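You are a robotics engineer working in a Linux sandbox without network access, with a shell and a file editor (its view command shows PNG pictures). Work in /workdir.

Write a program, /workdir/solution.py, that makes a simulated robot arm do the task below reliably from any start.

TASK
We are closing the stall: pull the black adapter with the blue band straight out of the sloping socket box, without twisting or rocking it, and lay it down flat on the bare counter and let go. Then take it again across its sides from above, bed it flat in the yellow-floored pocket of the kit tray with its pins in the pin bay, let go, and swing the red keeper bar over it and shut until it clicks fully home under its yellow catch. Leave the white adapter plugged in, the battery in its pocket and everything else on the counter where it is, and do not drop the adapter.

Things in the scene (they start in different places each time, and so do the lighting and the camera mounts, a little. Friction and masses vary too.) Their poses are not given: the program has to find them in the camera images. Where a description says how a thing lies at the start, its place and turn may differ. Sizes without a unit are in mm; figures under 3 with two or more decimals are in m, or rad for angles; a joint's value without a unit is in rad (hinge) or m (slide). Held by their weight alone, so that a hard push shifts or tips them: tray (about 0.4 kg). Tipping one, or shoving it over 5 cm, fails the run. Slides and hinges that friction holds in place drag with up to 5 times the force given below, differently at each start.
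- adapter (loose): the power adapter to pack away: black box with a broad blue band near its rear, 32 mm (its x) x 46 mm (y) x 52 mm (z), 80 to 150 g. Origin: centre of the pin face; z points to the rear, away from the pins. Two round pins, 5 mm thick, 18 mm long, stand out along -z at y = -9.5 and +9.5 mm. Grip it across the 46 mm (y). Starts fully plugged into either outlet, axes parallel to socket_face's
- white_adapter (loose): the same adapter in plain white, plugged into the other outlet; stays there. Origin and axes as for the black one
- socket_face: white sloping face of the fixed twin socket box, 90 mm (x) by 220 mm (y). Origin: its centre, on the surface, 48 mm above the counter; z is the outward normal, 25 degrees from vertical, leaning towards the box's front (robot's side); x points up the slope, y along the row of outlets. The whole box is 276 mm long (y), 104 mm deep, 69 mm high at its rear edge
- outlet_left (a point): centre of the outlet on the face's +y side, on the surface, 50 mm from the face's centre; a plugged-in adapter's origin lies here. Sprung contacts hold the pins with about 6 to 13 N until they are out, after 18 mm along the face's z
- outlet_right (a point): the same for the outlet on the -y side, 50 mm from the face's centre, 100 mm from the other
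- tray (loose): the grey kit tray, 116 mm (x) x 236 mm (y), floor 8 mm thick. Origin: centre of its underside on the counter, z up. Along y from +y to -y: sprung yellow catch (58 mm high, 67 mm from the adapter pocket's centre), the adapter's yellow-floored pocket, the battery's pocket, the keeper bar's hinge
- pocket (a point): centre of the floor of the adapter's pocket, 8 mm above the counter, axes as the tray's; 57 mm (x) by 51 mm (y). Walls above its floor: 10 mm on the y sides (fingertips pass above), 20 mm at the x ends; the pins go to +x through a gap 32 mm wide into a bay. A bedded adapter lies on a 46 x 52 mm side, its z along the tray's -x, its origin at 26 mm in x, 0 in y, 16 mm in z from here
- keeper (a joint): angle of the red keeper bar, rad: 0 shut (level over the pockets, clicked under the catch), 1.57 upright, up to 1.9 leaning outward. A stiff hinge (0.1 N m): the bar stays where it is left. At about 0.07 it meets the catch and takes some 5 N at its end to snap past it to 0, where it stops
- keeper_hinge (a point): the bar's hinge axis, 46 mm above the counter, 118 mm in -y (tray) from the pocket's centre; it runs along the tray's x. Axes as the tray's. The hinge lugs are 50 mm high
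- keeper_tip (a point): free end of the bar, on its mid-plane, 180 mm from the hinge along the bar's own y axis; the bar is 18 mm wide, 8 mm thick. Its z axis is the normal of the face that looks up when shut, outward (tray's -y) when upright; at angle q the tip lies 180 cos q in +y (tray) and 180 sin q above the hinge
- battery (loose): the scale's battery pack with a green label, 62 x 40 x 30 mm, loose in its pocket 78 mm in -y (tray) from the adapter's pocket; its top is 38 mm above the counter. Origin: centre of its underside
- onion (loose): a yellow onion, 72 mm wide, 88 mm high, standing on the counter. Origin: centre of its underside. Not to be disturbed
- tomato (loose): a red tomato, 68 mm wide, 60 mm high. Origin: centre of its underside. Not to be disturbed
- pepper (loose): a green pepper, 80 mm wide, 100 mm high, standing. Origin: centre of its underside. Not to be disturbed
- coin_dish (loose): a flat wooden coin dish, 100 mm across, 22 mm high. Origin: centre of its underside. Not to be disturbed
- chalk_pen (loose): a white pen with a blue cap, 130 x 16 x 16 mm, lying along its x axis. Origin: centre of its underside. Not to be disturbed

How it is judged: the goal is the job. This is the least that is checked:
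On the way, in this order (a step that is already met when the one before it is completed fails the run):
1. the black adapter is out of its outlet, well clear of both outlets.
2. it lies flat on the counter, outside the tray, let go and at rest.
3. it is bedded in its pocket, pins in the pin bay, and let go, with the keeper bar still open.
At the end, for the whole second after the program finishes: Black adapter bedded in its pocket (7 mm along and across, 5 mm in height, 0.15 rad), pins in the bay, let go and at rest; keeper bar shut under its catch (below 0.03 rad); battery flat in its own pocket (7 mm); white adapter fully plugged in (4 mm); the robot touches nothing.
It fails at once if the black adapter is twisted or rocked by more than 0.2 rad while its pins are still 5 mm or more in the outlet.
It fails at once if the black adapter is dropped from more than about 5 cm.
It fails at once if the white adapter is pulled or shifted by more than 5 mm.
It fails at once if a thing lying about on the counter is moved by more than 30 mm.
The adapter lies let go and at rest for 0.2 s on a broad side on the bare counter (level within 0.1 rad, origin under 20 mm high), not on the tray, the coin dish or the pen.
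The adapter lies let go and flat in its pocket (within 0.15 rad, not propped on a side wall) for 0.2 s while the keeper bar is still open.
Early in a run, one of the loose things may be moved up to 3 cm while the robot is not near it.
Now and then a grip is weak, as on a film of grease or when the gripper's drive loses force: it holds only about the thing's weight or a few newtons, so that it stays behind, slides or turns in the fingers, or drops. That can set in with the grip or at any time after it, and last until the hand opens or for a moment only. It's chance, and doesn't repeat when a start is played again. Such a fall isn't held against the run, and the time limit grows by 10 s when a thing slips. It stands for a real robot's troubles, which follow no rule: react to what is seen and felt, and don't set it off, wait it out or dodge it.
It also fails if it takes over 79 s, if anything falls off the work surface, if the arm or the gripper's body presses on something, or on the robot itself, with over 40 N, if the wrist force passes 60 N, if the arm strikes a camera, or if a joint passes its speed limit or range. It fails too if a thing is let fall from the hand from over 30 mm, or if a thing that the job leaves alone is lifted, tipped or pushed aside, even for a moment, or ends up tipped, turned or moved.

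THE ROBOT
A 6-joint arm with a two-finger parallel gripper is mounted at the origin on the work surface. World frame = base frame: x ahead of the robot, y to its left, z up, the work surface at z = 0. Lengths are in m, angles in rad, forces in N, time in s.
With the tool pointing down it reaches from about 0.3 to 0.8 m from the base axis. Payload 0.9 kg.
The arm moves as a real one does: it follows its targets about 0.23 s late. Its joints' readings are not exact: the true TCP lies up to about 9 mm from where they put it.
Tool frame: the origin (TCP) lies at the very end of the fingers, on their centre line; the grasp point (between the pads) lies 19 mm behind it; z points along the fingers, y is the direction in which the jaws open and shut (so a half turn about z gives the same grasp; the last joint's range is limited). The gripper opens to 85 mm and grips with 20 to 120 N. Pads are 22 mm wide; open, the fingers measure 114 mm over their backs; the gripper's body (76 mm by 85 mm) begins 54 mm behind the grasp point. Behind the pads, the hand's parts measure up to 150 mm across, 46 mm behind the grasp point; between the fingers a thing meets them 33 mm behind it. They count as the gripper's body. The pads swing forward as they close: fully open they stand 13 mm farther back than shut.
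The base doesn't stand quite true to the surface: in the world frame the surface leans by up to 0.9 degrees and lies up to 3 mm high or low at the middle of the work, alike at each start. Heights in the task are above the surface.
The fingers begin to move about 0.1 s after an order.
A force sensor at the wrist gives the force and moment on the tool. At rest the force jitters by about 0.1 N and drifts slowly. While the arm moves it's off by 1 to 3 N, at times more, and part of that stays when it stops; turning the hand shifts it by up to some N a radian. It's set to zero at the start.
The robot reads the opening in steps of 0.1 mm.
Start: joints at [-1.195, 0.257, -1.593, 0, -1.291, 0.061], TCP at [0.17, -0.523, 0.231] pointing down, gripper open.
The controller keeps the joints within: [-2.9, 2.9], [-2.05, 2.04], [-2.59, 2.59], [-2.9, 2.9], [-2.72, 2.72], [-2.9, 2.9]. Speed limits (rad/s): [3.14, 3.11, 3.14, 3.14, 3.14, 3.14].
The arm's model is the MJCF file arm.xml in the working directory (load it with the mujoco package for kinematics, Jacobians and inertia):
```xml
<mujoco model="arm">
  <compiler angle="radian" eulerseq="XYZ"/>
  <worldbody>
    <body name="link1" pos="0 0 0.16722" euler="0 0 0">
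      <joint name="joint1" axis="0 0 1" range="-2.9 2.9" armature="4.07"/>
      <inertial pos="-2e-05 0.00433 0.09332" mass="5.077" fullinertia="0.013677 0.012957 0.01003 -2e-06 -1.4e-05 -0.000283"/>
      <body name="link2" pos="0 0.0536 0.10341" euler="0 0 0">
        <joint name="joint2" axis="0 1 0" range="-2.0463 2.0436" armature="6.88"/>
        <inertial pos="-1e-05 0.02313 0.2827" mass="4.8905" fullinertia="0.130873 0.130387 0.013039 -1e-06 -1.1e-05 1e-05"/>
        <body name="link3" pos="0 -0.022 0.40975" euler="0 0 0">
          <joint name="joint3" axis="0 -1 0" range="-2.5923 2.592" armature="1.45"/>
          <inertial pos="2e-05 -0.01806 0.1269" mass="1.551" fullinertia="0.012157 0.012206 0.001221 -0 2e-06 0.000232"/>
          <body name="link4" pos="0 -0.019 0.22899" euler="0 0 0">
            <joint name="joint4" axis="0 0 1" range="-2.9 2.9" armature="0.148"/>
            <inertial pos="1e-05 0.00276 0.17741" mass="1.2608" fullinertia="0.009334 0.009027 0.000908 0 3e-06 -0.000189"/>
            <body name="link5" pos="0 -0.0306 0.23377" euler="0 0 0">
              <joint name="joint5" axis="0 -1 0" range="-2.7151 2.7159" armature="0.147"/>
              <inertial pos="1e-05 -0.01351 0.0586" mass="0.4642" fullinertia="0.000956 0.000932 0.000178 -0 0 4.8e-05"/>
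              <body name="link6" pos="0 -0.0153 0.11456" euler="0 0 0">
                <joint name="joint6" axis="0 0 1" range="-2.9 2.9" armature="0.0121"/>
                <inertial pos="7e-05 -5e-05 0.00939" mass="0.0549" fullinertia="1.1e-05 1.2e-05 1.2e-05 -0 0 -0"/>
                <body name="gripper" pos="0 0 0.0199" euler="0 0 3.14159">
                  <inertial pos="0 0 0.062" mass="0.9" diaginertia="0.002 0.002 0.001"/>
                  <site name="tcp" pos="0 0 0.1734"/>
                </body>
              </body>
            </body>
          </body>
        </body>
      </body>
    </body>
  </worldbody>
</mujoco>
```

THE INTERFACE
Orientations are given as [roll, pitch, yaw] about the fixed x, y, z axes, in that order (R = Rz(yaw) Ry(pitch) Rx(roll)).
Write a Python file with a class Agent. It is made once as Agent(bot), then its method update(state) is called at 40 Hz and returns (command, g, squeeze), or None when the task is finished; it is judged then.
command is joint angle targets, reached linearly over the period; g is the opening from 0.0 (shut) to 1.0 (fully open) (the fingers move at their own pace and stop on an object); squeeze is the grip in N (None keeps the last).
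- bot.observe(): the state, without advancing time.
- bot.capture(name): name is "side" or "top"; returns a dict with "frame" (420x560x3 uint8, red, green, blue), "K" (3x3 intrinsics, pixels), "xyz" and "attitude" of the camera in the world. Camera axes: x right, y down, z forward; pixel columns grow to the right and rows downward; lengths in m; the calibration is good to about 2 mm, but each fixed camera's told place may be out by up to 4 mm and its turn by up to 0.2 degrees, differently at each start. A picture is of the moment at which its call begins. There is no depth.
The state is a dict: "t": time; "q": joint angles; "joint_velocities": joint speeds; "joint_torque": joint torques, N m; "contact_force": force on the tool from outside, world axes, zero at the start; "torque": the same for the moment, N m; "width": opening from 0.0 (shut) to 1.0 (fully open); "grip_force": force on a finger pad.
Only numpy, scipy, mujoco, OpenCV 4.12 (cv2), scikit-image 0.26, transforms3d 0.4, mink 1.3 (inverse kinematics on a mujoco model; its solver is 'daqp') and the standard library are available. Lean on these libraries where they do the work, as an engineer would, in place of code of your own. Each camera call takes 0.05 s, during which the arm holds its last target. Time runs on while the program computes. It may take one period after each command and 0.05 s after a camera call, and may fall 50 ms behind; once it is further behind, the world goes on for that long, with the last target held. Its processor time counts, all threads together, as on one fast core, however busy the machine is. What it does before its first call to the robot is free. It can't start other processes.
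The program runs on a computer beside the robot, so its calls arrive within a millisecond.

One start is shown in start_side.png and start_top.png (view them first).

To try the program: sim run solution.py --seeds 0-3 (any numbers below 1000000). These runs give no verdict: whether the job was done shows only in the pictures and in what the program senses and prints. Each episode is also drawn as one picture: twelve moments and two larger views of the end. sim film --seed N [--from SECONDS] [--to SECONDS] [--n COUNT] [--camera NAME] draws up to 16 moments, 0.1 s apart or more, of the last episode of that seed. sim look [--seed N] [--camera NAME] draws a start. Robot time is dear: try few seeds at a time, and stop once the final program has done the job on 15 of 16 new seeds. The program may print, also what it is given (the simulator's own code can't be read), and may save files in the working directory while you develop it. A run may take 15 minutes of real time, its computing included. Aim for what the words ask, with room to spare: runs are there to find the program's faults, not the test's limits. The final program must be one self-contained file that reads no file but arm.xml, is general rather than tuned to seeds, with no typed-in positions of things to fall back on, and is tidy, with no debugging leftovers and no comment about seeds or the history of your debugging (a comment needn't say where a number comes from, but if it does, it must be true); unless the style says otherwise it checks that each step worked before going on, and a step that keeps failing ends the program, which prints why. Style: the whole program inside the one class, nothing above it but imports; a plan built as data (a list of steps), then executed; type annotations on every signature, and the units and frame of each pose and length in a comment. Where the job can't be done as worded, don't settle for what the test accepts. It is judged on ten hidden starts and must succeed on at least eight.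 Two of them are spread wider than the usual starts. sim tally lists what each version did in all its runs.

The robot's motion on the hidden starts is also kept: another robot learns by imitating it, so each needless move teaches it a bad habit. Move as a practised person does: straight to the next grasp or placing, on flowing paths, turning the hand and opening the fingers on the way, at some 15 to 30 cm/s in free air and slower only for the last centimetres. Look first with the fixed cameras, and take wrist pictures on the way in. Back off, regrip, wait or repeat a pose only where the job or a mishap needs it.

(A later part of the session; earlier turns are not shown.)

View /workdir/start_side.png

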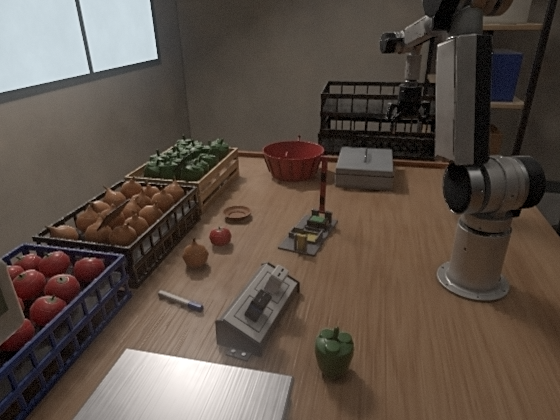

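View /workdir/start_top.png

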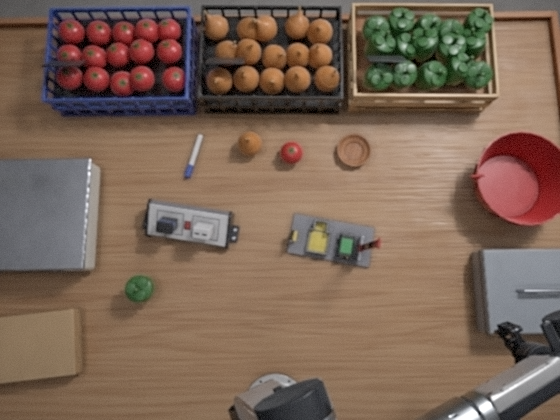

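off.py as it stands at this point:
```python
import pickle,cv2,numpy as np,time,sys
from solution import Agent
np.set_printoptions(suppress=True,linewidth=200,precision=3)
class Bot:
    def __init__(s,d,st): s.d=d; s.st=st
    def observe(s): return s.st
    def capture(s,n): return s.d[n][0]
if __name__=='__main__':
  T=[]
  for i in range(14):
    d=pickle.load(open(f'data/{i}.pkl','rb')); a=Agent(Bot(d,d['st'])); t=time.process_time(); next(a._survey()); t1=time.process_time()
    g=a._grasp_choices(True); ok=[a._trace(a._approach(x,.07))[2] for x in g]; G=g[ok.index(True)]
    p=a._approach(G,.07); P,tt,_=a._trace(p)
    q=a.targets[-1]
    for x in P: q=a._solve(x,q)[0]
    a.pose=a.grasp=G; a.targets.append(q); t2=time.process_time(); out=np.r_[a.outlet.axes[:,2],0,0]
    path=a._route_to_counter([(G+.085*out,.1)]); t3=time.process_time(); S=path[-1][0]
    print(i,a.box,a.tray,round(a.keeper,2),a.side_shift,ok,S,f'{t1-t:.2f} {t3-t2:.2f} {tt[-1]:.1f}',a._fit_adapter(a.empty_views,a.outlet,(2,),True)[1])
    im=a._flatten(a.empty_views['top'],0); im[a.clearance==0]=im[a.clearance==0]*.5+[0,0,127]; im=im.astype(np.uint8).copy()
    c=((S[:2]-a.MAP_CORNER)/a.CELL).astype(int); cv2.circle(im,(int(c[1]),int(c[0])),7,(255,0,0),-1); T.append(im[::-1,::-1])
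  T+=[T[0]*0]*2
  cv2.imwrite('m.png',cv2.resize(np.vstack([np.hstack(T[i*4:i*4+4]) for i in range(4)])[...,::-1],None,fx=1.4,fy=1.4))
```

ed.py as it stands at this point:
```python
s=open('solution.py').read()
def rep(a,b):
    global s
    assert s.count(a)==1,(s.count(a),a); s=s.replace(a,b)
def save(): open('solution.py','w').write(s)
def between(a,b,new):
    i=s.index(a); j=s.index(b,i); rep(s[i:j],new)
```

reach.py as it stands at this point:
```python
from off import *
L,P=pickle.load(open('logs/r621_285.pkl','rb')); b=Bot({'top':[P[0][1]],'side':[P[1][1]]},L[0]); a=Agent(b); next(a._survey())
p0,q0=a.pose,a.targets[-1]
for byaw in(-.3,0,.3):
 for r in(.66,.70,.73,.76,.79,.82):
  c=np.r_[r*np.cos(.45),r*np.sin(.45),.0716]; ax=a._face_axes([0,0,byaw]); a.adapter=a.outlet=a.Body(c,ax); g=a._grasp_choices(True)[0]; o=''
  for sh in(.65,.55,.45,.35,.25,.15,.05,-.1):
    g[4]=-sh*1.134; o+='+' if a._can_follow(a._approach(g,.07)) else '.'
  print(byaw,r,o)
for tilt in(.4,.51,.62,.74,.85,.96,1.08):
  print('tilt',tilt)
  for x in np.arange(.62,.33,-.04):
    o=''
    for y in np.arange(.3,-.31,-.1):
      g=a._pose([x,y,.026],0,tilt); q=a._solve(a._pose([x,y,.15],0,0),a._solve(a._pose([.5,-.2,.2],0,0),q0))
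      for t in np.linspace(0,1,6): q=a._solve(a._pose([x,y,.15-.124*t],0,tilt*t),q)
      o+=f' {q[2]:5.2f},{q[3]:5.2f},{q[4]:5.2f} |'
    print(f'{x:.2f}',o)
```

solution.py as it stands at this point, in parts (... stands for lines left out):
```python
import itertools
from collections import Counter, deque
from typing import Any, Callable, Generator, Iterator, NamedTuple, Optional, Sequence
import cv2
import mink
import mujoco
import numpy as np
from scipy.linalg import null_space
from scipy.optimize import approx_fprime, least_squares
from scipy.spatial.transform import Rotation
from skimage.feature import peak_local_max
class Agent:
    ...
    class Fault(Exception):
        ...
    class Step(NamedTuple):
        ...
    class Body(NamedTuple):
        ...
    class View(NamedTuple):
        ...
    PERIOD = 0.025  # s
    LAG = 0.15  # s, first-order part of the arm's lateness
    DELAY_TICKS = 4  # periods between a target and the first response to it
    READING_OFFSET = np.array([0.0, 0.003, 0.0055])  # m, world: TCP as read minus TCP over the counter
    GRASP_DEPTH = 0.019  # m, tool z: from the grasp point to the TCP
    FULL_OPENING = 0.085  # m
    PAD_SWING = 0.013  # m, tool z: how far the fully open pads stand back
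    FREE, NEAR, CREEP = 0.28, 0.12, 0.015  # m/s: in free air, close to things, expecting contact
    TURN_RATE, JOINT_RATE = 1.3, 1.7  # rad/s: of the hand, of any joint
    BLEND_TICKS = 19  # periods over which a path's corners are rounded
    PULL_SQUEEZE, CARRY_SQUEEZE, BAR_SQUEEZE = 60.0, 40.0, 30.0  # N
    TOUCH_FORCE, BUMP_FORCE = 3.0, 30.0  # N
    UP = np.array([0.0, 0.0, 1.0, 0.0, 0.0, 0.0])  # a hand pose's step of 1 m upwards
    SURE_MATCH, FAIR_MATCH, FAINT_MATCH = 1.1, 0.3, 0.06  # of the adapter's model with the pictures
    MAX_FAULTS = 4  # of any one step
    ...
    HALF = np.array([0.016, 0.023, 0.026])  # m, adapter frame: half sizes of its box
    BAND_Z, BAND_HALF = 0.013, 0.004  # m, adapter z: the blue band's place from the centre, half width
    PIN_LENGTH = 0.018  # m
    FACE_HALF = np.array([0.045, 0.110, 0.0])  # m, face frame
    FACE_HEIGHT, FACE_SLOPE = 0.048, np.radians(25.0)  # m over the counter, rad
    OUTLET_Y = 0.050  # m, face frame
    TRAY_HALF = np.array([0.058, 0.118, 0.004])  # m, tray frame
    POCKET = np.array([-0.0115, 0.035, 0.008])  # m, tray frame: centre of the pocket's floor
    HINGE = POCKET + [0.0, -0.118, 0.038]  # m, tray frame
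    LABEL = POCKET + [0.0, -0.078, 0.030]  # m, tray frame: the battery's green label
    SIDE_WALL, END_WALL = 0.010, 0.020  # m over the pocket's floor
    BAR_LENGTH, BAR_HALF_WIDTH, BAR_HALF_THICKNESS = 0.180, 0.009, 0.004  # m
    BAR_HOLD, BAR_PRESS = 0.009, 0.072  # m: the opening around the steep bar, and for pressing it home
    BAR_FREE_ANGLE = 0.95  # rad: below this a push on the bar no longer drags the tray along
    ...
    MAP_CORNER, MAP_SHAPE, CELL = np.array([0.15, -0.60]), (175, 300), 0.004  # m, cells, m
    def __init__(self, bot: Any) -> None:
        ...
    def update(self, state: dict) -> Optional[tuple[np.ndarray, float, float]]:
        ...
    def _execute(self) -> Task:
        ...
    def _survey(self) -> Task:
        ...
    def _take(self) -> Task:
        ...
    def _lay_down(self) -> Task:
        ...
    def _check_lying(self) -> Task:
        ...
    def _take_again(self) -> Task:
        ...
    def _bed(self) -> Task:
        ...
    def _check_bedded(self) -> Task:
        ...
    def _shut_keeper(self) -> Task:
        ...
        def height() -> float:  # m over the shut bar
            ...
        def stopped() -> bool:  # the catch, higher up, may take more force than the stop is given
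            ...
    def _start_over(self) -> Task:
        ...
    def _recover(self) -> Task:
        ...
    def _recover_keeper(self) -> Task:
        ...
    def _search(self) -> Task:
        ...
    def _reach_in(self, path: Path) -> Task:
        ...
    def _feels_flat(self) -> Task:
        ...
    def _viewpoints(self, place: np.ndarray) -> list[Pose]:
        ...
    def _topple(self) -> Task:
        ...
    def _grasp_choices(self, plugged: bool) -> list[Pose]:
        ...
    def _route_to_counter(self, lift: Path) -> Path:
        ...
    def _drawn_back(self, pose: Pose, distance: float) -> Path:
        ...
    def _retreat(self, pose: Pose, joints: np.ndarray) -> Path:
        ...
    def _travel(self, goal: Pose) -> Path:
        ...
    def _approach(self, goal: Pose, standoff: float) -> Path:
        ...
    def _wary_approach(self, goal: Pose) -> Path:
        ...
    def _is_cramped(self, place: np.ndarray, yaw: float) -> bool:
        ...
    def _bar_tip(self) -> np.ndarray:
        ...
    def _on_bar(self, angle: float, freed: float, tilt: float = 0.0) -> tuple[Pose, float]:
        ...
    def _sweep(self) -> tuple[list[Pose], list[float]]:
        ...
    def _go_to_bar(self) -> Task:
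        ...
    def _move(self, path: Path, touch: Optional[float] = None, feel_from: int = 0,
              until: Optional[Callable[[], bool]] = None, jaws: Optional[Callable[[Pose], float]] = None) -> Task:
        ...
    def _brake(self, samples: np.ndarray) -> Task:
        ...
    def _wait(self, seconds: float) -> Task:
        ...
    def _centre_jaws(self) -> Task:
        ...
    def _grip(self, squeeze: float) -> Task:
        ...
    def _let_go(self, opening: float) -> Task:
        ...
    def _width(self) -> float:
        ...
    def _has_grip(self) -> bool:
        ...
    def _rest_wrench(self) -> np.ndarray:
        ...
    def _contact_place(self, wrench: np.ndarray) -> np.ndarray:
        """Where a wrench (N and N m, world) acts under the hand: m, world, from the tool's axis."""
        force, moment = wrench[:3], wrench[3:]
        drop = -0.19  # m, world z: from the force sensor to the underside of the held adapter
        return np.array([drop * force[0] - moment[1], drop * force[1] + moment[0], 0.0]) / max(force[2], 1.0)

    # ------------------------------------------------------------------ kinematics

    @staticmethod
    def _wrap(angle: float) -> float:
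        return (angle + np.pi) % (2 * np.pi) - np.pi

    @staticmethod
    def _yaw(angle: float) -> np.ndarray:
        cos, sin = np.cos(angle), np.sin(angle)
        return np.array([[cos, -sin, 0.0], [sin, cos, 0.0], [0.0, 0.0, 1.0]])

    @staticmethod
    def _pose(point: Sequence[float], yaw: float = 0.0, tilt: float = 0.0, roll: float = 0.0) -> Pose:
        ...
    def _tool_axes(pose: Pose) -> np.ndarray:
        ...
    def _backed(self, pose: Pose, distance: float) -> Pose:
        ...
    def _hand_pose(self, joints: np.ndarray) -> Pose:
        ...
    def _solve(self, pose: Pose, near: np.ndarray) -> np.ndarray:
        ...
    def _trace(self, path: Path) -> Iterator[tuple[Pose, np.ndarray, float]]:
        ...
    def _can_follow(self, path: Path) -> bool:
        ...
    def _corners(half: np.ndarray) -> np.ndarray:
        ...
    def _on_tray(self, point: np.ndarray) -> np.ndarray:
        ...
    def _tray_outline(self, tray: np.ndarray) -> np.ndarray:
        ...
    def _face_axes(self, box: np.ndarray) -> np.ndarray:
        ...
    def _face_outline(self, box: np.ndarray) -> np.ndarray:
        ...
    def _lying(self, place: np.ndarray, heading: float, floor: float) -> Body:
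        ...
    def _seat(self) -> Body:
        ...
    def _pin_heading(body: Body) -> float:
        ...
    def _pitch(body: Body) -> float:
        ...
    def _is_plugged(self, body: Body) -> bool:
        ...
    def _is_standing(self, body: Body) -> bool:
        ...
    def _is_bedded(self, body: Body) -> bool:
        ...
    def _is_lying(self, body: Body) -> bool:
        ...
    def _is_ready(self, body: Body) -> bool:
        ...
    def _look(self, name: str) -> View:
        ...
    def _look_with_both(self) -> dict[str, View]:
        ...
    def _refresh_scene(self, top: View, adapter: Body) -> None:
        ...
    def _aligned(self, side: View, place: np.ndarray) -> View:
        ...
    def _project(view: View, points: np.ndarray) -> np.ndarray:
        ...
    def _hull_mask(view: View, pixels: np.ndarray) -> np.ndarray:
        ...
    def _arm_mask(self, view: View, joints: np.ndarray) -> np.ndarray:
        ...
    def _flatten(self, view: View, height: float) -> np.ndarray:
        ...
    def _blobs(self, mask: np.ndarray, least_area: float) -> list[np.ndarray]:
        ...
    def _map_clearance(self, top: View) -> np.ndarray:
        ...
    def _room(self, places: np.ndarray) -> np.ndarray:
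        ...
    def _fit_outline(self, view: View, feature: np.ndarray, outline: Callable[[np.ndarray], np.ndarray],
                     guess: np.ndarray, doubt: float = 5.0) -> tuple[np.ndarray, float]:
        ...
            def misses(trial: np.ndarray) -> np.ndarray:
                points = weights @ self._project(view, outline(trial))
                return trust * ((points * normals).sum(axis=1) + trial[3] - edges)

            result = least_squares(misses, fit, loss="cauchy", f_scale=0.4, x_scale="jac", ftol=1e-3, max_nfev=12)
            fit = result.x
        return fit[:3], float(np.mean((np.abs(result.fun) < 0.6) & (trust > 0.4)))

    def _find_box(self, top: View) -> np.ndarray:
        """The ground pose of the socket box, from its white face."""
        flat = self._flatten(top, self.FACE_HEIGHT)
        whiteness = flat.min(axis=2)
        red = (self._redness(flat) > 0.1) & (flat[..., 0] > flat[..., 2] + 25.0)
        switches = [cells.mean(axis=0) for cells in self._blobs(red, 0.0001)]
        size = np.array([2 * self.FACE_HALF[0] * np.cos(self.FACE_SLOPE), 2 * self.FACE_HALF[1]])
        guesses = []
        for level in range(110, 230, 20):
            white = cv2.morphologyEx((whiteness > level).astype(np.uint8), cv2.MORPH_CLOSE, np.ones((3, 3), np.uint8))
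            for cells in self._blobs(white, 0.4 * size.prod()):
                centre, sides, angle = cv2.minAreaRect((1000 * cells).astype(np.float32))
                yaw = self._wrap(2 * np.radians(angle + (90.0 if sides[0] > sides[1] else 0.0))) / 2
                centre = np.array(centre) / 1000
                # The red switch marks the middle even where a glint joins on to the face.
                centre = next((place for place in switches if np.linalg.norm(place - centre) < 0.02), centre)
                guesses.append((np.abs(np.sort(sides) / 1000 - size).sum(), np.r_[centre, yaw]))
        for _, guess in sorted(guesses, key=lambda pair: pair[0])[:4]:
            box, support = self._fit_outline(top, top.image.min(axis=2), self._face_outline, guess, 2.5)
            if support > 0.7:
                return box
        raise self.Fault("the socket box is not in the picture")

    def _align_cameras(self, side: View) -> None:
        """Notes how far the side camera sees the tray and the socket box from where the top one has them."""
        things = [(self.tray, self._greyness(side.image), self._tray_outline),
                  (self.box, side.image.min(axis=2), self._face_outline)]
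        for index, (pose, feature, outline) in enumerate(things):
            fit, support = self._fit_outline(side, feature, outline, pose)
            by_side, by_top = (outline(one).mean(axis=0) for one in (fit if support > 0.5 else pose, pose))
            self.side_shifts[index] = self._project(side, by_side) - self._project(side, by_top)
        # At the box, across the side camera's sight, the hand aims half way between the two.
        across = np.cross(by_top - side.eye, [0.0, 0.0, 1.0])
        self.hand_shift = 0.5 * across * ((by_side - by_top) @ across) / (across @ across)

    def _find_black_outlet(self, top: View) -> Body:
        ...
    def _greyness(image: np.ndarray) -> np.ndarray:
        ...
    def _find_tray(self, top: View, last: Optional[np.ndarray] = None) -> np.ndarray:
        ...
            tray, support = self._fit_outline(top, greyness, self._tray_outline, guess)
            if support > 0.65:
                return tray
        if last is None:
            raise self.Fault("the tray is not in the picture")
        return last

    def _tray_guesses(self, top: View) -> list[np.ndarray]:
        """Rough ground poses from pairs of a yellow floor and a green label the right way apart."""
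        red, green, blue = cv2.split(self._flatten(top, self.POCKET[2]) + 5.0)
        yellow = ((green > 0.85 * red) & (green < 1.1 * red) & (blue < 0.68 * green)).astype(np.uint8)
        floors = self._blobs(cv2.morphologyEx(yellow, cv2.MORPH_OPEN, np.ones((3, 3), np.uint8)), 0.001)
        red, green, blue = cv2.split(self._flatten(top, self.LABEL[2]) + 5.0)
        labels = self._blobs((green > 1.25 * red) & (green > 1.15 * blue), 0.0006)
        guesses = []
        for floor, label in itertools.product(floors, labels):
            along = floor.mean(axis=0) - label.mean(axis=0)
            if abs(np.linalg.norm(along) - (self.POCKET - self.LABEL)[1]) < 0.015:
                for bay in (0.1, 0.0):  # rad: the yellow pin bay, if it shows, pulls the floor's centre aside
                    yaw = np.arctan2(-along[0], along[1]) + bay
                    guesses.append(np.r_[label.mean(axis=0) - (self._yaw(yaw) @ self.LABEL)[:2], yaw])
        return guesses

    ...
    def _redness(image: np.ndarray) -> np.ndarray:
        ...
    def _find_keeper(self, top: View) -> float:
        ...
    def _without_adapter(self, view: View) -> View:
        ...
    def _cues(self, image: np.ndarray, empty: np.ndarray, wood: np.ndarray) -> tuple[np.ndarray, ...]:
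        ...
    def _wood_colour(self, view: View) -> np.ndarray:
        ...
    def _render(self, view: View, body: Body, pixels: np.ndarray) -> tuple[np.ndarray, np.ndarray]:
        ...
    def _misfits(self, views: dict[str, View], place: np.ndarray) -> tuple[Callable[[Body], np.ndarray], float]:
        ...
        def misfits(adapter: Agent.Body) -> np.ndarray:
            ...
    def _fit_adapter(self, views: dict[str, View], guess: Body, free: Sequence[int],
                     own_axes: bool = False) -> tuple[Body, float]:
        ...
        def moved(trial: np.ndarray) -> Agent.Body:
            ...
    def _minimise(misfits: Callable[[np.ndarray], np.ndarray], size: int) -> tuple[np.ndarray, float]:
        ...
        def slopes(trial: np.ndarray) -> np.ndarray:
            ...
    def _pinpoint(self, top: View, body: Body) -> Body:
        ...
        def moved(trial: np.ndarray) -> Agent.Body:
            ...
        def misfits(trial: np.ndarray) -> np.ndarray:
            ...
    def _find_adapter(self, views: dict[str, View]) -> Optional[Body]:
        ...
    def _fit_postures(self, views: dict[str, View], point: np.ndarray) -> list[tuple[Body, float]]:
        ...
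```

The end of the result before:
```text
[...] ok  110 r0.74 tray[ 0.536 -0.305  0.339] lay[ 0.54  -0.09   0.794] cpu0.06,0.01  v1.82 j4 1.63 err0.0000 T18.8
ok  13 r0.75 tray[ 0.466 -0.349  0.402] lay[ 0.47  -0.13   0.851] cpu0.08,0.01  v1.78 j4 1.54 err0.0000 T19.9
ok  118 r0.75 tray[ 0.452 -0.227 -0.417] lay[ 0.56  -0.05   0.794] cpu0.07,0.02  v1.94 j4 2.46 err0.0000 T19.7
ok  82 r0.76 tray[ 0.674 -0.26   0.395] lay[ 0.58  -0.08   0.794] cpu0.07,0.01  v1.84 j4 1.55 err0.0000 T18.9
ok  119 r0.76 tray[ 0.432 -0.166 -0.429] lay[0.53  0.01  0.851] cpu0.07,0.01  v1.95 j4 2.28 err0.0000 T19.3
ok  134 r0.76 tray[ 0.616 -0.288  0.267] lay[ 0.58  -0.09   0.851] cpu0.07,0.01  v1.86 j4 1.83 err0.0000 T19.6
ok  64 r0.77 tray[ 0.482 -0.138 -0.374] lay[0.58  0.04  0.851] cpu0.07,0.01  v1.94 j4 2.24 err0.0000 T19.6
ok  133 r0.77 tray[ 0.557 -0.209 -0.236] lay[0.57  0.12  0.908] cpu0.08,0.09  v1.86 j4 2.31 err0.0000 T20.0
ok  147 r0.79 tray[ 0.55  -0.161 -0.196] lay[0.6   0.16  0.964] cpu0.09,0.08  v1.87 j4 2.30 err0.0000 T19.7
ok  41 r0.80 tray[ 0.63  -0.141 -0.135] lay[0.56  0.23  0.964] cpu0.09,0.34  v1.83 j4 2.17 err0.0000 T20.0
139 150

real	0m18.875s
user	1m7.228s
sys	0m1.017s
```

```bash
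cd /workdir && sed -i 's/TURN_RATE, JOINT_RATE = 1.3, 1.7/TURN_RATE, JOINT_RATE = 1.3, 1.6/' solution.py && time sim look --seed 300 --camera top; python -c "
import cv2,glob,os
f=max(glob.glob('pics/*'),key=os.path.getmtime); print(f,cv2.imread(f).shape)"
```

```text
picture: /workdir/pics/look_2.png
pics/look_2.png (420, 560, 3)

real	0m2.869s
user	0m0.035s
sys	0m0.013s
```

```bash
cd /workdir && mkdir -p looks && for s in $(seq 300 359); do f=$(sim look --seed $s --camera top | sed 's/picture: //'); mv $f looks/$s.png; done; cat > scan.py <<'E'
from off import *
import glob
L,P=pickle.load(open('logs/r621_285.pkl','rb')); R=[]
for f in sorted(glob.glob('looks/*.png')):
    c=dict(P[0][1],frame=cv2.imread(f)[...,::-1].copy()); a=Agent(Bot({'top':[c]},L[0])); t=a._look('top')
    try:
        a.box=a._find_box(t); a.tray=a._find_tray(t); o=a._find_black_outlet(t); R.append((np.linalg.norm(o.centre[:2]),f,a.box,a.tray,a._find_keeper(t)))
    except a.Fault as e: print(f,e)
for r in sorted(R,key=lambda r:r[0]): print('%.2f'%r[0],*r[1:])
E
python scan.py
```

```text
looks/301.png the tray is not in the picture
looks/332.png the tray is not in the picture
looks/339.png the socket box is not in the picture
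0.43 looks/331.png [ 0.435  0.158 -0.111] [ 0.547 -0.146 -0.207] 1.4000000000000001
0.44 looks/312.png [ 0.455  0.134 -0.328] [ 0.566 -0.104 -0.167] 1.6
0.47 looks/319.png [ 0.413  0.307 -0.156] [ 0.492 -0.198 -0.229] 1.74
0.49 looks/303.png [ 0.49   0.186 -0.153] [ 0.616 -0.165 -0.171] 1.72
0.49 looks/358.png [0.432 0.304 0.066] [ 0.546 -0.124 -0.043] 1.6400000000000001
0.50 looks/309.png [0.457 0.19  0.056] [ 0.567 -0.211  0.026] 1.56
0.52 looks/317.png [0.493 0.21  0.159] [ 0.515 -0.29  -0.   ] 1.58
0.52 looks/341.png [0.501 0.145 0.214] [ 0.557 -0.304 -0.002] 1.6400000000000001
0.52 looks/335.png [ 0.492  0.131 -0.079] [ 0.524 -0.272 -0.273] 1.6
0.52 looks/313.png [ 0.491  0.257 -0.076] [ 0.466 -0.157 -0.141] 1.84
0.53 looks/305.png [ 0.463  0.323 -0.018] [ 0.429 -0.275 -0.106] 1.6
0.53 looks/336.png [ 0.55   0.117 -0.261] [ 0.456 -0.308 -0.161] 1.54
0.53 looks/307.png [0.478 0.285 0.246] [ 0.51  -0.28   0.044] 1.4000000000000001
0.53 looks/311.png [0.421 0.299 0.09 ] [ 0.355 -0.323 -0.293] 1.4000000000000001
0.53 looks/321.png [0.524 0.184 0.084] [ 0.494 -0.182 -0.254] 1.5
0.54 looks/310.png [0.515 0.157 0.094] [ 0.49  -0.174  0.247] 1.6400000000000001
0.54 looks/344.png [ 0.546  0.165 -0.122] [ 0.544 -0.255  0.235] 1.72
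0.54 looks/334.png [ 0.494  0.186 -0.144] [ 0.459 -0.205  0.253] 1.6
0.54 looks/338.png [0.461 0.258 0.013] [ 0.493 -0.225 -0.28 ] 1.62
0.55 looks/333.png [0.514 0.247 0.144] [ 0.54  -0.336  0.21 ] 1.56
0.55 looks/357.png [0.534 0.151 0.246] [ 0.52  -0.264  0.055] 1.62
0.55 looks/348.png [0.459 0.271 0.058] [ 0.632 -0.213 -0.297] 1.62
0.55 looks/355.png [ 0.526  0.245 -0.005] [ 0.489 -0.21  -0.095] 1.7
0.55 looks/318.png [ 0.483  0.215 -0.234] [ 0.506 -0.196  0.176] 1.62
0.55 looks/351.png [ 0.556  0.163 -0.077] [ 0.374 -0.198  0.061] 1.36
0.55 looks/342.png [ 0.46   0.256 -0.245] [ 0.578 -0.123  0.184] 1.6
0.56 looks/324.png [ 0.463  0.27  -0.11 ] [ 0.509 -0.169  0.214] 1.82
0.56 looks/359.png [0.554 0.123 0.227] [ 0.475 -0.202  0.069] 1.7
0.56 looks/325.png [0.563 0.131 0.071] [ 0.358 -0.335  0.127] 1.74
0.56 looks/356.png [ 0.526  0.292 -0.165] [ 0.482 -0.312 -0.285] 1.76
0.58 looks/352.png [0.58  0.114 0.079] [ 0.575 -0.23   0.181] 1.46
0.58 looks/306.png [0.515 0.312 0.214] [ 0.592 -0.184 -0.094] 1.46
0.58 looks/328.png [0.505 0.258 0.065] [ 0.527 -0.271  0.239] 1.72
0.58 looks/302.png [0.513 0.245 0.04 ] [ 0.578 -0.335 -0.129] 1.6600000000000001
0.58 looks/323.png [0.558 0.229 0.119] [ 0.633 -0.24  -0.28 ] 1.84
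0.58 looks/347.png [ 0.546  0.153 -0.2  ] [ 0.453 -0.302  0.151] 1.72
0.59 looks/354.png [0.578 0.145 0.271] [ 0.48  -0.267 -0.271] 1.54
0.59 looks/349.png [ 0.571  0.252 -0.19 ] [ 0.537 -0.269  0.181] 1.74
0.59 looks/326.png [0.579 0.158 0.254] [ 0.504 -0.24   0.176] 1.68
0.59 looks/300.png [ 0.606  0.14  -0.16 ] [ 0.445 -0.353  0.005] 1.68
0.61 looks/330.png [ 0.605  0.205 -0.175] [ 0.599 -0.329 -0.116] 1.52
0.61 looks/337.png [0.562 0.29  0.218] [ 0.472 -0.169  0.159] 1.72
0.61 looks/316.png [ 0.509  0.305 -0.024] [ 0.441 -0.261 -0.06 ] 1.76
0.62 looks/346.png [ 0.538  0.243 -0.278] [ 0.476 -0.163 -0.037] 1.56
0.62 looks/315.png [0.599 0.174 0.114] [ 0.46  -0.185  0.175] 1.84
0.62 looks/320.png [0.553 0.264 0.035] [ 0.428 -0.273 -0.242] 1.52
0.64 looks/327.png [ 0.535  0.305 -0.22 ] [ 0.44  -0.28   0.064] 1.54
0.65 looks/304.png [0.539 0.326 0.07 ] [ 0.552 -0.312 -0.164] 1.4000000000000001
0.65 looks/353.png [0.645 0.11  0.134] [ 0.454 -0.17   0.244] 1.8
0.65 looks/308.png [ 0.597  0.228 -0.016] [ 0.43  -0.351 -0.24 ] 1.52
0.65 looks/350.png [0.652 0.161 0.053] [ 0.603 -0.27  -0.123] 1.48
0.66 looks/340.png [0.614 0.321 0.061] [ 0.46  -0.246  0.025] 1.76
0.67 looks/322.png [ 0.583  0.292 -0.158] [ 0.528 -0.149 -0.018] 1.8
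0.68 looks/329.png [0.611 0.291 0.269] [ 0.456 -0.136 -0.077] 1.54
0.68 looks/343.png [ 0.6    0.262 -0.252] [ 0.446 -0.181 -0.214] 1.7
0.69 looks/314.png [0.669 0.17  0.04 ] [ 0.669 -0.207  0.015] 1.6400000000000001
0.69 looks/345.png [ 0.657  0.167 -0.22 ] [ 0.585 -0.305 -0.057] 1.7
```

```bash
cd /workdir && python -c "
import cv2,numpy as np
cv2.imwrite('m.png',np.vstack([cv2.resize(cv2.imread(f'looks/{s}.png')[80:300,60:500],None,fx=2.2,fy=2.2) for s in (301,332,339)]))"; cat > scan2.py <<'E'
from off import *
L,P=pickle.load(open('logs/r621_285.pkl','rb'))
for s in sys.argv[1:]:
    c=dict(P[0][1],frame=cv2.imread(f'looks/{s}.png')[...,::-1].copy()); a=Agent(Bot({'top':[c]},L[0])); t=a._look('top')
    fo=a._fit_outline
    def g(v,f,o,gs,d=5.): r=fo(v,f,o,gs,d); print('  ',o.__name__,gs,r); return r
    a._fit_outline=g; bl=a._blobs
    print(s)
    for f in(a._find_box,a._find_tray):
        try: f(t)
        except a.Fault as e: print(e)
import glob
X=[]
for f in glob.glob('logs/r*.pkl'):
    c=pickle.load(open(f,'rb'))[1][0][1]; X.append(np.r_[c['xyz'],c['attitude'],c['K'][0,0]])
print(np.array(X))
E
python scan2.py 301 332 339
```

View /workdir/m.png

```text
301
   _face_outline [0.42  0.257 0.245] (array([0.421, 0.257, 0.257]), 1.0)
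the tray is not in the picture
332
   _face_outline [0.495 0.22  0.   ] (array([0.495, 0.22 , 0.074]), 1.0)
the tray is not in the picture
339
   _face_outline [ 0.588  0.55  -1.571] (array([ 0.588,  0.55 , -1.571]), 0.06611570247933884)
   _face_outline [ 0.564  0.55  -1.571] (array([ 0.559,  0.544, -1.594]), 0.6991869918699187)
   _face_outline [ 0.564  0.55  -1.571] (array([ 0.559,  0.544, -1.594]), 0.6991869918699187)
   _face_outline [0.578 0.394 0.   ] (array([0.588, 0.387, 0.042]), 0.45185185185185184)
the socket box is not in the picture
   _tray_outline [ 0.462 -0.128  0.069] (array([ 0.462, -0.127,  0.081]), 0.9013157894736842)
[[  0.326  -0.037   1.3    -2.987   0.007  -1.548 447.366]
 [  0.34   -0.052   1.288  -2.977  -0.003  -1.559 447.366]
 [  0.313  -0.02    1.299  -2.958  -0.029  -1.556 447.366]
 [  0.309  -0.033   1.299  -2.969   0.003  -1.555 447.366]
 [  0.342  -0.027   1.285  -2.992   0.     -1.552 447.366]
 [  0.342  -0.044   1.278  -2.982   0.005  -1.592 447.366]
 [  0.329  -0.059   1.293  -2.978  -0.001  -1.594 447.366]
 [  0.311  -0.046   1.305  -2.961   0.014  -1.577 447.366]
 [  0.315  -0.06    1.297  -2.954   0.027  -1.591 447.366]
 [  0.304  -0.051   1.3    -2.951   0.012  -1.558 447.366]
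 [  0.304  -0.038   1.296  -2.952   0.002  -1.591 447.366]
 [  0.323  -0.031   1.288  -2.968  -0.017  -1.566 447.366]
 [  0.312  -0.026   1.287  -2.965  -0.017  -1.585 447.366]
 [  0.301  -0.047   1.279  -2.949   0.011  -1.542 447.366]
 [  0.323  -0.055   1.3    -2.987   0.017  -1.546 447.366]
 [  0.334  -0.028   1.29   -2.978  -0.03   -1.547 447.366]
 [  0.334  -0.04    1.292  -2.995  -0.012  -1.549 447.366]
 [  0.318  -0.045   1.27   -2.98    0.014  -1.559 447.366]
 [  0.337  -0.041   1.3    -2.985   0.002  -1.581 447.366]
 [  0.339  -0.046   1.305  -3.001  -0.012  -1.546 447.366]
 [  0.312  -0.056   1.308  -2.958   0.005  -1.593 447.366]
 [  0.318  -0.048   1.273  -2.96   -0.003  -1.577 447.366]
 [  0.324  -0.047   1.281  -2.989   0.004  -1.585 447.366]
 [  0.312  -0.039   1.299  -2.953  -0.001  -1.597 447.366]]
```

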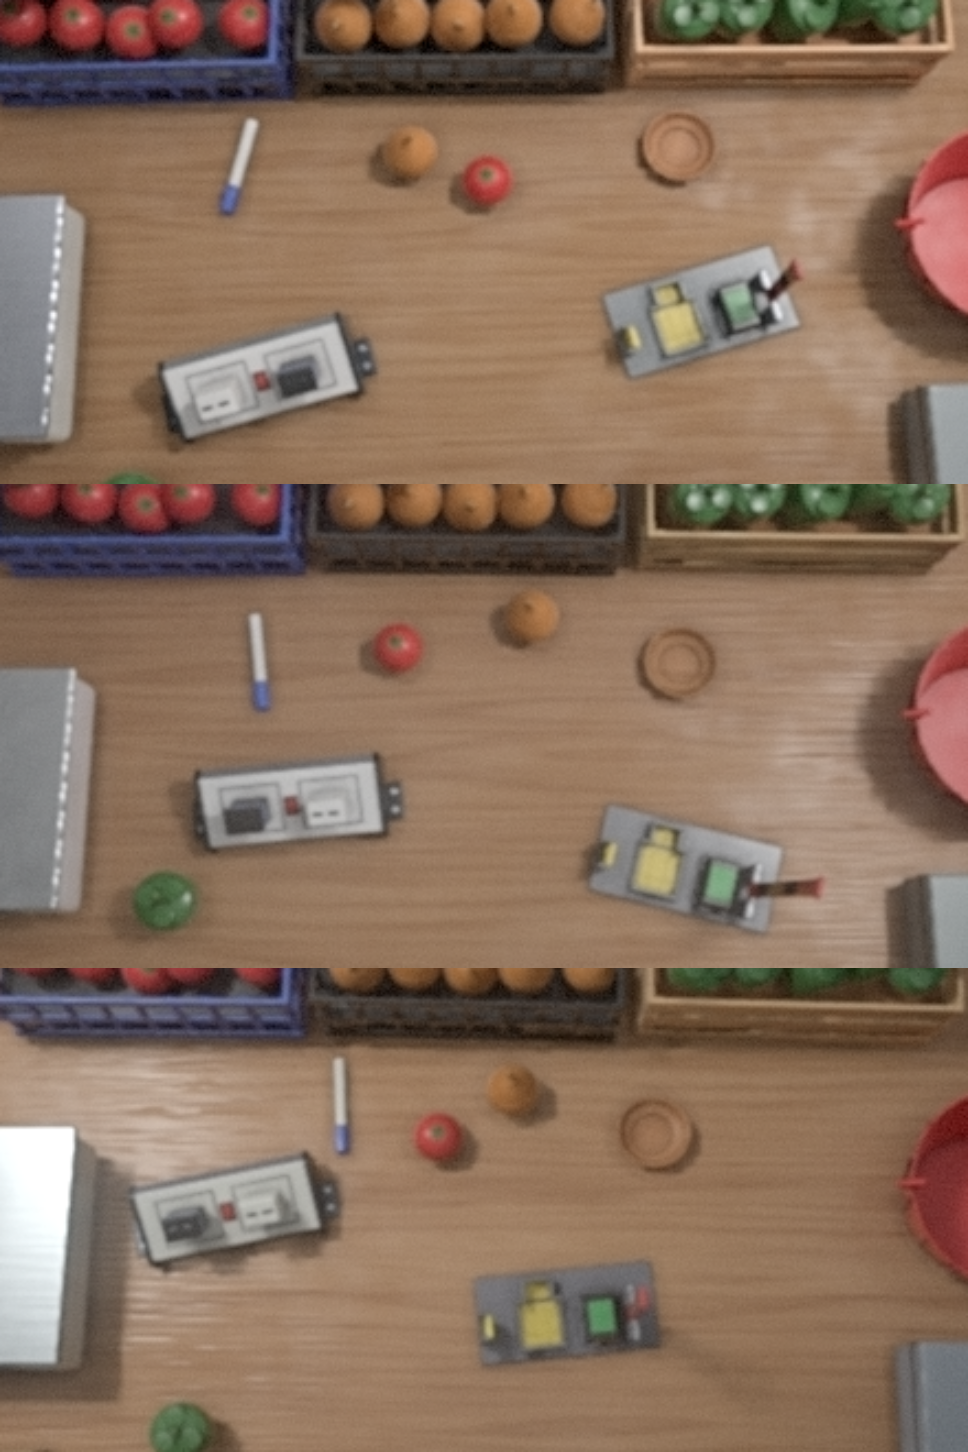

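```bash
cd /workdir && (for s in $(seq 360 499); do f=$(sim look --seed $s --camera top | sed 's/picture: //'); mv $f looks/$s.png; done) ; python - <<'E'
from ed import *
between('    def _find_box(','    def _align_cameras','''    def _rectangles(self, feature: np.ndarray, half: np.ndarray) -> list[np.ndarray]:
        """Rough ground poses, best first, of rectangles with half sizes (m) that stand out on a feature map."""
        size = max(self.MAP_SHAPE)
        rows, columns = (half / self.CELL).round().astype(int)
        found = []
        for yaw in np.arange(-1.52, 1.57, 0.08):
            to_map = cv2.getRotationMatrix2D((size / 2, size / 2), np.degrees(yaw), 1.0)
            to_map[:, 2] += (np.array(self.MAP_SHAPE[::-1]) - size) / 2
            turned = cv2.warpAffine(feature, to_map, (size, size), flags=cv2.INTER_LINEAR | cv2.WARP_INVERSE_MAP,
                                    borderMode=cv2.BORDER_REPLICATE)
            strips = [(0, rows, cv2.blur(turned, (2 * columns - 3, 1))),
                      (1, columns, cv2.blur(turned, (1, 2 * rows - 3)))]
            # A place scores by the weakest of its four sides: the mean just inside less that just outside.
            score = np.minimum.reduce([np.roll(strip, side * (cells - 1), axis) - np.roll(strip, side * (cells + 2), axis)
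                                       for axis, cells, strip in strips for side in (-1, 1)])
            _, best, _, cell = cv2.minMaxLoc(score)
            found.append((best, np.r_[(to_map @ np.r_[cell, 1.0])[::-1] * self.CELL + self.MAP_CORNER, yaw]))
        return [pose for _, pose in sorted(found, key=lambda pair: -pair[0])[:5]]

    def _find_box(self, top: View) -> np.ndarray:
        """The ground pose of the socket box, from its white face."""
        whiteness = np.log(self._flatten(top, self.FACE_HEIGHT).min(axis=2) + 20.0)
        for guess in self._rectangles(whiteness, self.FACE_HALF[:2] * [np.cos(self.FACE_SLOPE), 1.0]):
            box, support = self._fit_outline(top, top.image.min(axis=2), self._face_outline, guess, 2.5)
            if support > 0.7:
                return box
        raise self.Fault("the socket box is not in the picture")

''')
between('    def _tray_guesses(','    @staticmethod\n    def _redness','''    def _tray_guesses(self, top: View) -> Iterator[np.ndarray]:
        """Rough ground poses of grey rectangles that hold the battery's green label."""
        greyness = self._greyness(self._flatten(top, self.TRAY_HALF[2]))
        for pose in self._rectangles(np.minimum(greyness, 0.0), self.TRAY_HALF[:2]):
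            for yaw in (pose[2], self._wrap(pose[2] + np.pi)):
                label = self._project(top, self._yaw(yaw) @ self.LABEL + np.r_[pose[:2], 0.0])
                red, green, blue = cv2.getRectSubPix(top.image, (7, 7), label.tolist()).mean(axis=(0, 1))
                if green > max(red, blue) + 10.0:
                    yield np.r_[pose[:2], yaw]

''')
save()
E
cat > scan.py <<'E'
from off import *
import glob,importlib,multiprocessing as mp
import v33
L,P=pickle.load(open('logs/r621_285.pkl','rb'))
def one(f):
    c=dict(P[0][1],frame=cv2.imread(f)[...,::-1].copy()); o=[]
    for A in(Agent,v33.Agent):
        a=A(Bot({'top':[c]},L[0])); t=a._look('top'); S=[]; fo=a._fit_outline
        def g(*x): r=fo(*x); S.append(round(r[1],2)); return r
        a._fit_outline=g; t0=time.process_time()
        try:
            a.box=a._find_box(t); a.tray=a._find_tray(t); t0=time.process_time()-t0; b=a._find_black_outlet(t); o.append((np.r_[a.box,a.tray,a._find_keeper(t),b.centre[:2]],S,t0))
        except a.Fault as e: o.append((str(e),S,0))
    return f,o
if __name__=='__main__':
    cv2.setNumThreads(0); R=mp.Pool().map(one,sorted(glob.glob('looks/*.png'))); pickle.dump(R,open('scan.pkl','wb'))
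    for f,(n,o) in R:
        if isinstance(n[0],str) or isinstance(o[0],str) or (np.abs(n[0]-o[0])[:6]>[.0005,.0005,.006]*2).any() or len(n[1])>2 or min(n[1])<.8 or not 1.3<n[0][6]<1.91: print(f,n[:2],'\n      old',o[:2])
    print(np.mean([n[2] for f,(n,o) in R]),np.mean([o[2] for f,(n,o) in R]))
E
python scan.py
```

```text
looks/301.png (array([ 0.421,  0.257,  0.257,  0.503, -0.304,  0.277,  1.44 ,  0.424,  0.206]), [1.0, 0.96]) 
      old ('the tray is not in the picture', [1.0])
looks/308.png (array([ 0.598,  0.228, -0.016,  0.43 , -0.351, -0.24 ,  1.52 ,  0.587,  0.278]), [0.27, 1.0, 0.94]) 
      old (array([ 0.597,  0.228, -0.016,  0.43 , -0.351, -0.24 ,  1.52 ,  0.587,  0.278]), [1.0, 0.94])
looks/321.png (array([ 0.524,  0.186,  0.064,  0.494, -0.182, -0.254,  1.5  ,  0.517,  0.136]), [0.7, 0.93]) 
      old (array([ 0.524,  0.184,  0.084,  0.494, -0.182, -0.254,  1.5  ,  0.518,  0.134]), [1.0, 0.93])
looks/325.png (array([ 0.563,  0.134,  0.059,  0.358, -0.335,  0.127,  1.74 ,  0.555,  0.083]), [0.9, 0.96]) 
      old (array([ 0.563,  0.131,  0.071,  0.358, -0.335,  0.127,  1.74 ,  0.556,  0.081]), [1.0, 0.96])
looks/332.png (array([ 0.495,  0.22 ,  0.074,  0.408, -0.279, -0.267,  1.68 ,  0.481,  0.269]), [1.0, 0.95]) 
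      old ('the tray is not in the picture', [1.0])
looks/339.png (array([ 0.598,  0.303,  0.183,  0.462, -0.127,  0.08 ,  1.5  ,  0.578,  0.35 ]), [1.0, 0.9]) 
      old ('the socket box is not in the picture', [0.07, 0.7, 0.7, 0.45])
looks/350.png (array([ 0.652,  0.161,  0.053,  0.603, -0.27 , -0.123,  1.48 ,  0.644,  0.111]), [0.22, 1.0, 0.97]) 
      old (array([ 0.652,  0.161,  0.053,  0.603, -0.27 , -0.123,  1.48 ,  0.644,  0.111]), [0.51, 1.0, 0.97])
looks/358.png (array([ 0.432,  0.304,  0.066,  0.546, -0.124, -0.044,  1.64 ,  0.425,  0.253]), [0.33, 1.0, 0.87]) 
      old (array([ 0.432,  0.304,  0.066,  0.546, -0.124, -0.043,  1.64 ,  0.425,  0.253]), [1.0, 0.86])
looks/366.png (array([ 0.604,  0.19 , -0.002,  0.616, -0.116,  0.209,  1.58 ,  0.593,  0.14 ]), [1.0, 0.88]) 
      old ('the socket box is not in the picture', [0.4, 0.4, 0.4, 0.4])
looks/369.png (array([ 0.535,  0.373, -0.177,  0.532, -0.286, -0.308,  1.7  ,  0.515,  0.325]), [0.87, 0.87]) 
      old (array([ 0.536,  0.376, -0.177,  0.532, -0.286, -0.309,  1.7  ,  0.516,  0.329]), [0.87, 0.85])
looks/372.png (array([ 0.617,  0.279, -0.312,  0.572, -0.338, -0.258,  1.42 ,  0.591,  0.235]), [1.0, 0.89]) 
      old ('the tray is not in the picture', [1.0])
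looks/375.png ('neither outlet holds a black adapter', [0.97, 0.97]) 
      old ('neither outlet holds a black adapter', [0.89, 0.97])
looks/379.png (array([ 0.552,  0.229, -0.117,  0.502, -0.301,  0.188,  1.52 ,  0.547,  0.279]), [0.98, 0.97]) 
      old ('the tray is not in the picture', [0.98])
looks/390.png (array([ 0.635,  0.206,  0.009,  0.56 , -0.104,  0.064,  1.72 ,  0.624,  0.156]), [0.87, 0.87]) 
      old (array([ 0.635,  0.215,  0.01 ,  0.56 , -0.104,  0.064,  1.72 ,  0.624,  0.165]), [0.87, 0.88])
looks/393.png (array([ 0.608,  0.121, -0.252,  0.57 , -0.315, -0.013,  1.62 ,  0.585,  0.075]), [0.97, 0.97]) 
      old (array([ 0.608,  0.121, -0.252,  0.57 , -0.316, -0.013,  1.62 ,  0.585,  0.075]), [0.99, 0.97])
looks/395.png (array([ 0.585,  0.2  , -0.066,  0.619, -0.088, -0.027,  1.54 ,  0.57 ,  0.15 ]), [0.24, 1.0, 0.91]) 
      old (array([ 0.585,  0.2  , -0.066,  0.619, -0.088, -0.027,  1.54 ,  0.57 ,  0.15 ]), [1.0, 0.91])
looks/401.png (array([ 0.584,  0.115,  0.192,  0.592, -0.299, -0.015,  1.64 ,  0.564,  0.162]), [1.0, 0.94]) 
      old ('the tray is not in the picture', [1.0])
looks/403.png (array([ 0.449,  0.307,  0.196,  0.555, -0.257, -0.204,  1.52 ,  0.428,  0.354]), [0.99, 0.91]) 
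      old ('the tray is not in the picture', [0.99])
looks/405.png (array([ 0.559,  0.109,  0.204,  0.602, -0.246, -0.144,  1.54 ,  0.539,  0.155]), [0.87, 0.89]) 
      old (array([ 0.558,  0.114,  0.204,  0.602, -0.246, -0.144,  1.54 ,  0.537,  0.16 ]), [0.85, 0.88])
looks/412.png (array([ 0.491,  0.195, -0.232,  0.635, -0.253, -0.236,  1.64 ,  0.469,  0.149]), [0.87, 0.88]) 
      old (array([ 0.492,  0.196, -0.232,  0.635, -0.253, -0.236,  1.64 ,  0.469,  0.15 ]), [0.87, 0.88])
looks/413.png (array([ 0.488,  0.202, -0.263,  0.573, -0.242, -0.188,  1.52 ,  0.465,  0.156]), [0.87, 0.91]) 
      old (array([ 0.487,  0.198, -0.263,  0.573, -0.242, -0.188,  1.52 ,  0.464,  0.152]), [0.87, 0.91])
looks/414.png (array([ 0.537,  0.339, -0.028,  0.443, -0.172,  0.002,  1.76 ,  0.528,  0.39 ]), [0.47, 1.0, 0.92]) 
      old (array([ 0.537,  0.339, -0.028,  0.443, -0.172,  0.002,  1.76 ,  0.528,  0.39 ]), [1.0, 0.92])
looks/415.png (array([ 0.519,  0.325,  0.007,  0.58 , -0.248,  0.148,  1.6  ,  0.508,  0.275]), [0.99, 0.86]) 
      old ('the socket box is not in the picture', [0.37, 0.37, 0.37, 0.37])
looks/416.png (array([ 0.392,  0.302,  0.014,  0.487, -0.309, -0.195,  1.48 ,  0.38 ,  0.352]), [0.22, 1.0, 0.9]) 
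      old (array([ 0.392,  0.302,  0.014,  0.487, -0.309, -0.195,  1.5  ,  0.38 ,  0.352]), [1.0, 0.91])
looks/419.png (array([ 0.506,  0.254, -0.219,  0.486, -0.211,  0.165,  1.78 ,  0.484,  0.208]), [0.99, 0.97]) 
      old ('the tray is not in the picture', [0.99])
looks/421.png (array([ 0.423,  0.13 ,  0.199,  0.562, -0.159,  0.088,  1.78 ,  0.402,  0.176]), [0.87, 0.9]) 
      old (array([ 0.423,  0.131,  0.2  ,  0.562, -0.159,  0.088,  1.78 ,  0.402,  0.178]), [0.88, 0.89])
looks/426.png (array([ 0.527,  0.136, -0.122,  0.484, -0.284, -0.243,  1.7  ,  0.51 ,  0.087]), [1.0, 0.97]) 
      old ('the tray is not in the picture', [1.0])
looks/432.png ('neither outlet holds a black adapter', [0.93, 0.92]) 
      old ('neither outlet holds a black adapter', [0.93, 0.92])
looks/442.png (array([ 0.534,  0.32 , -0.152,  0.516, -0.19 , -0.103,  1.78 ,  0.531,  0.371]), [0.91, 0.93]) 
      old (array([ 0.536,  0.327, -0.152,  0.516, -0.19 , -0.103,  1.78 ,  0.532,  0.378]), [0.95, 0.94])
looks/449.png (array([ 0.577,  0.169, -0.275,  0.513, -0.286,  0.229,  1.4  ,  0.552,  0.124]), [1.0, 0.95]) 
      old ('the tray is not in the picture', [1.0])
looks/450.png (array([ 0.637,  0.135, -0.226,  0.429, -0.295, -0.132,  1.8  ,  0.615,  0.089]), [0.34, 1.0, 0.86]) 
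      old (array([ 0.637,  0.135, -0.226,  0.429, -0.295, -0.133,  1.8  ,  0.615,  0.089]), [1.0, 0.87])
looks/459.png (array([ 0.574,  0.245, -0.159,  0.461, -0.119, -0.272,  1.54 ,  0.555,  0.197]), [0.87, 0.92]) 
      old (array([ 0.575,  0.25 , -0.159,  0.461, -0.119, -0.272,  1.54 ,  0.556,  0.202]), [0.87, 0.92])
looks/471.png ('neither outlet holds a black adapter', [1.0, 0.83]) 
      old ('neither outlet holds a black adapter', [1.0, 0.83])
looks/487.png ('neither outlet holds a black adapter', [0.88, 0.93]) 
      old ('neither outlet holds a black adapter', [0.88, 0.93])
looks/489.png (array([ 0.582,  0.263, -0.085,  0.479, -0.228,  0.098,  1.62 ,  0.575,  0.313]), [0.78, 0.93]) 
      old (array([ 0.581,  0.25 , -0.086,  0.479, -0.228,  0.098,  1.62 ,  0.574,  0.3  ]), [1.0, 0.93])
looks/496.png (array([ 0.61 ,  0.173,  0.271,  0.397, -0.329,  0.008,  1.76 ,  0.613,  0.122]), [0.88, 0.86]) 
      old (array([ 0.611,  0.171,  0.271,  0.397, -0.329,  0.008,  1.76 ,  0.613,  0.119]), [0.84, 0.85])
looks/497.png (array([ 0.477,  0.283, -0.017,  0.486, -0.314,  0.251,  1.68 ,  0.467,  0.333]), [1.0, 0.95]) 
      old ('the tray is not in the picture', [1.0])
0.12286418134500002 0.042374724250000016
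```

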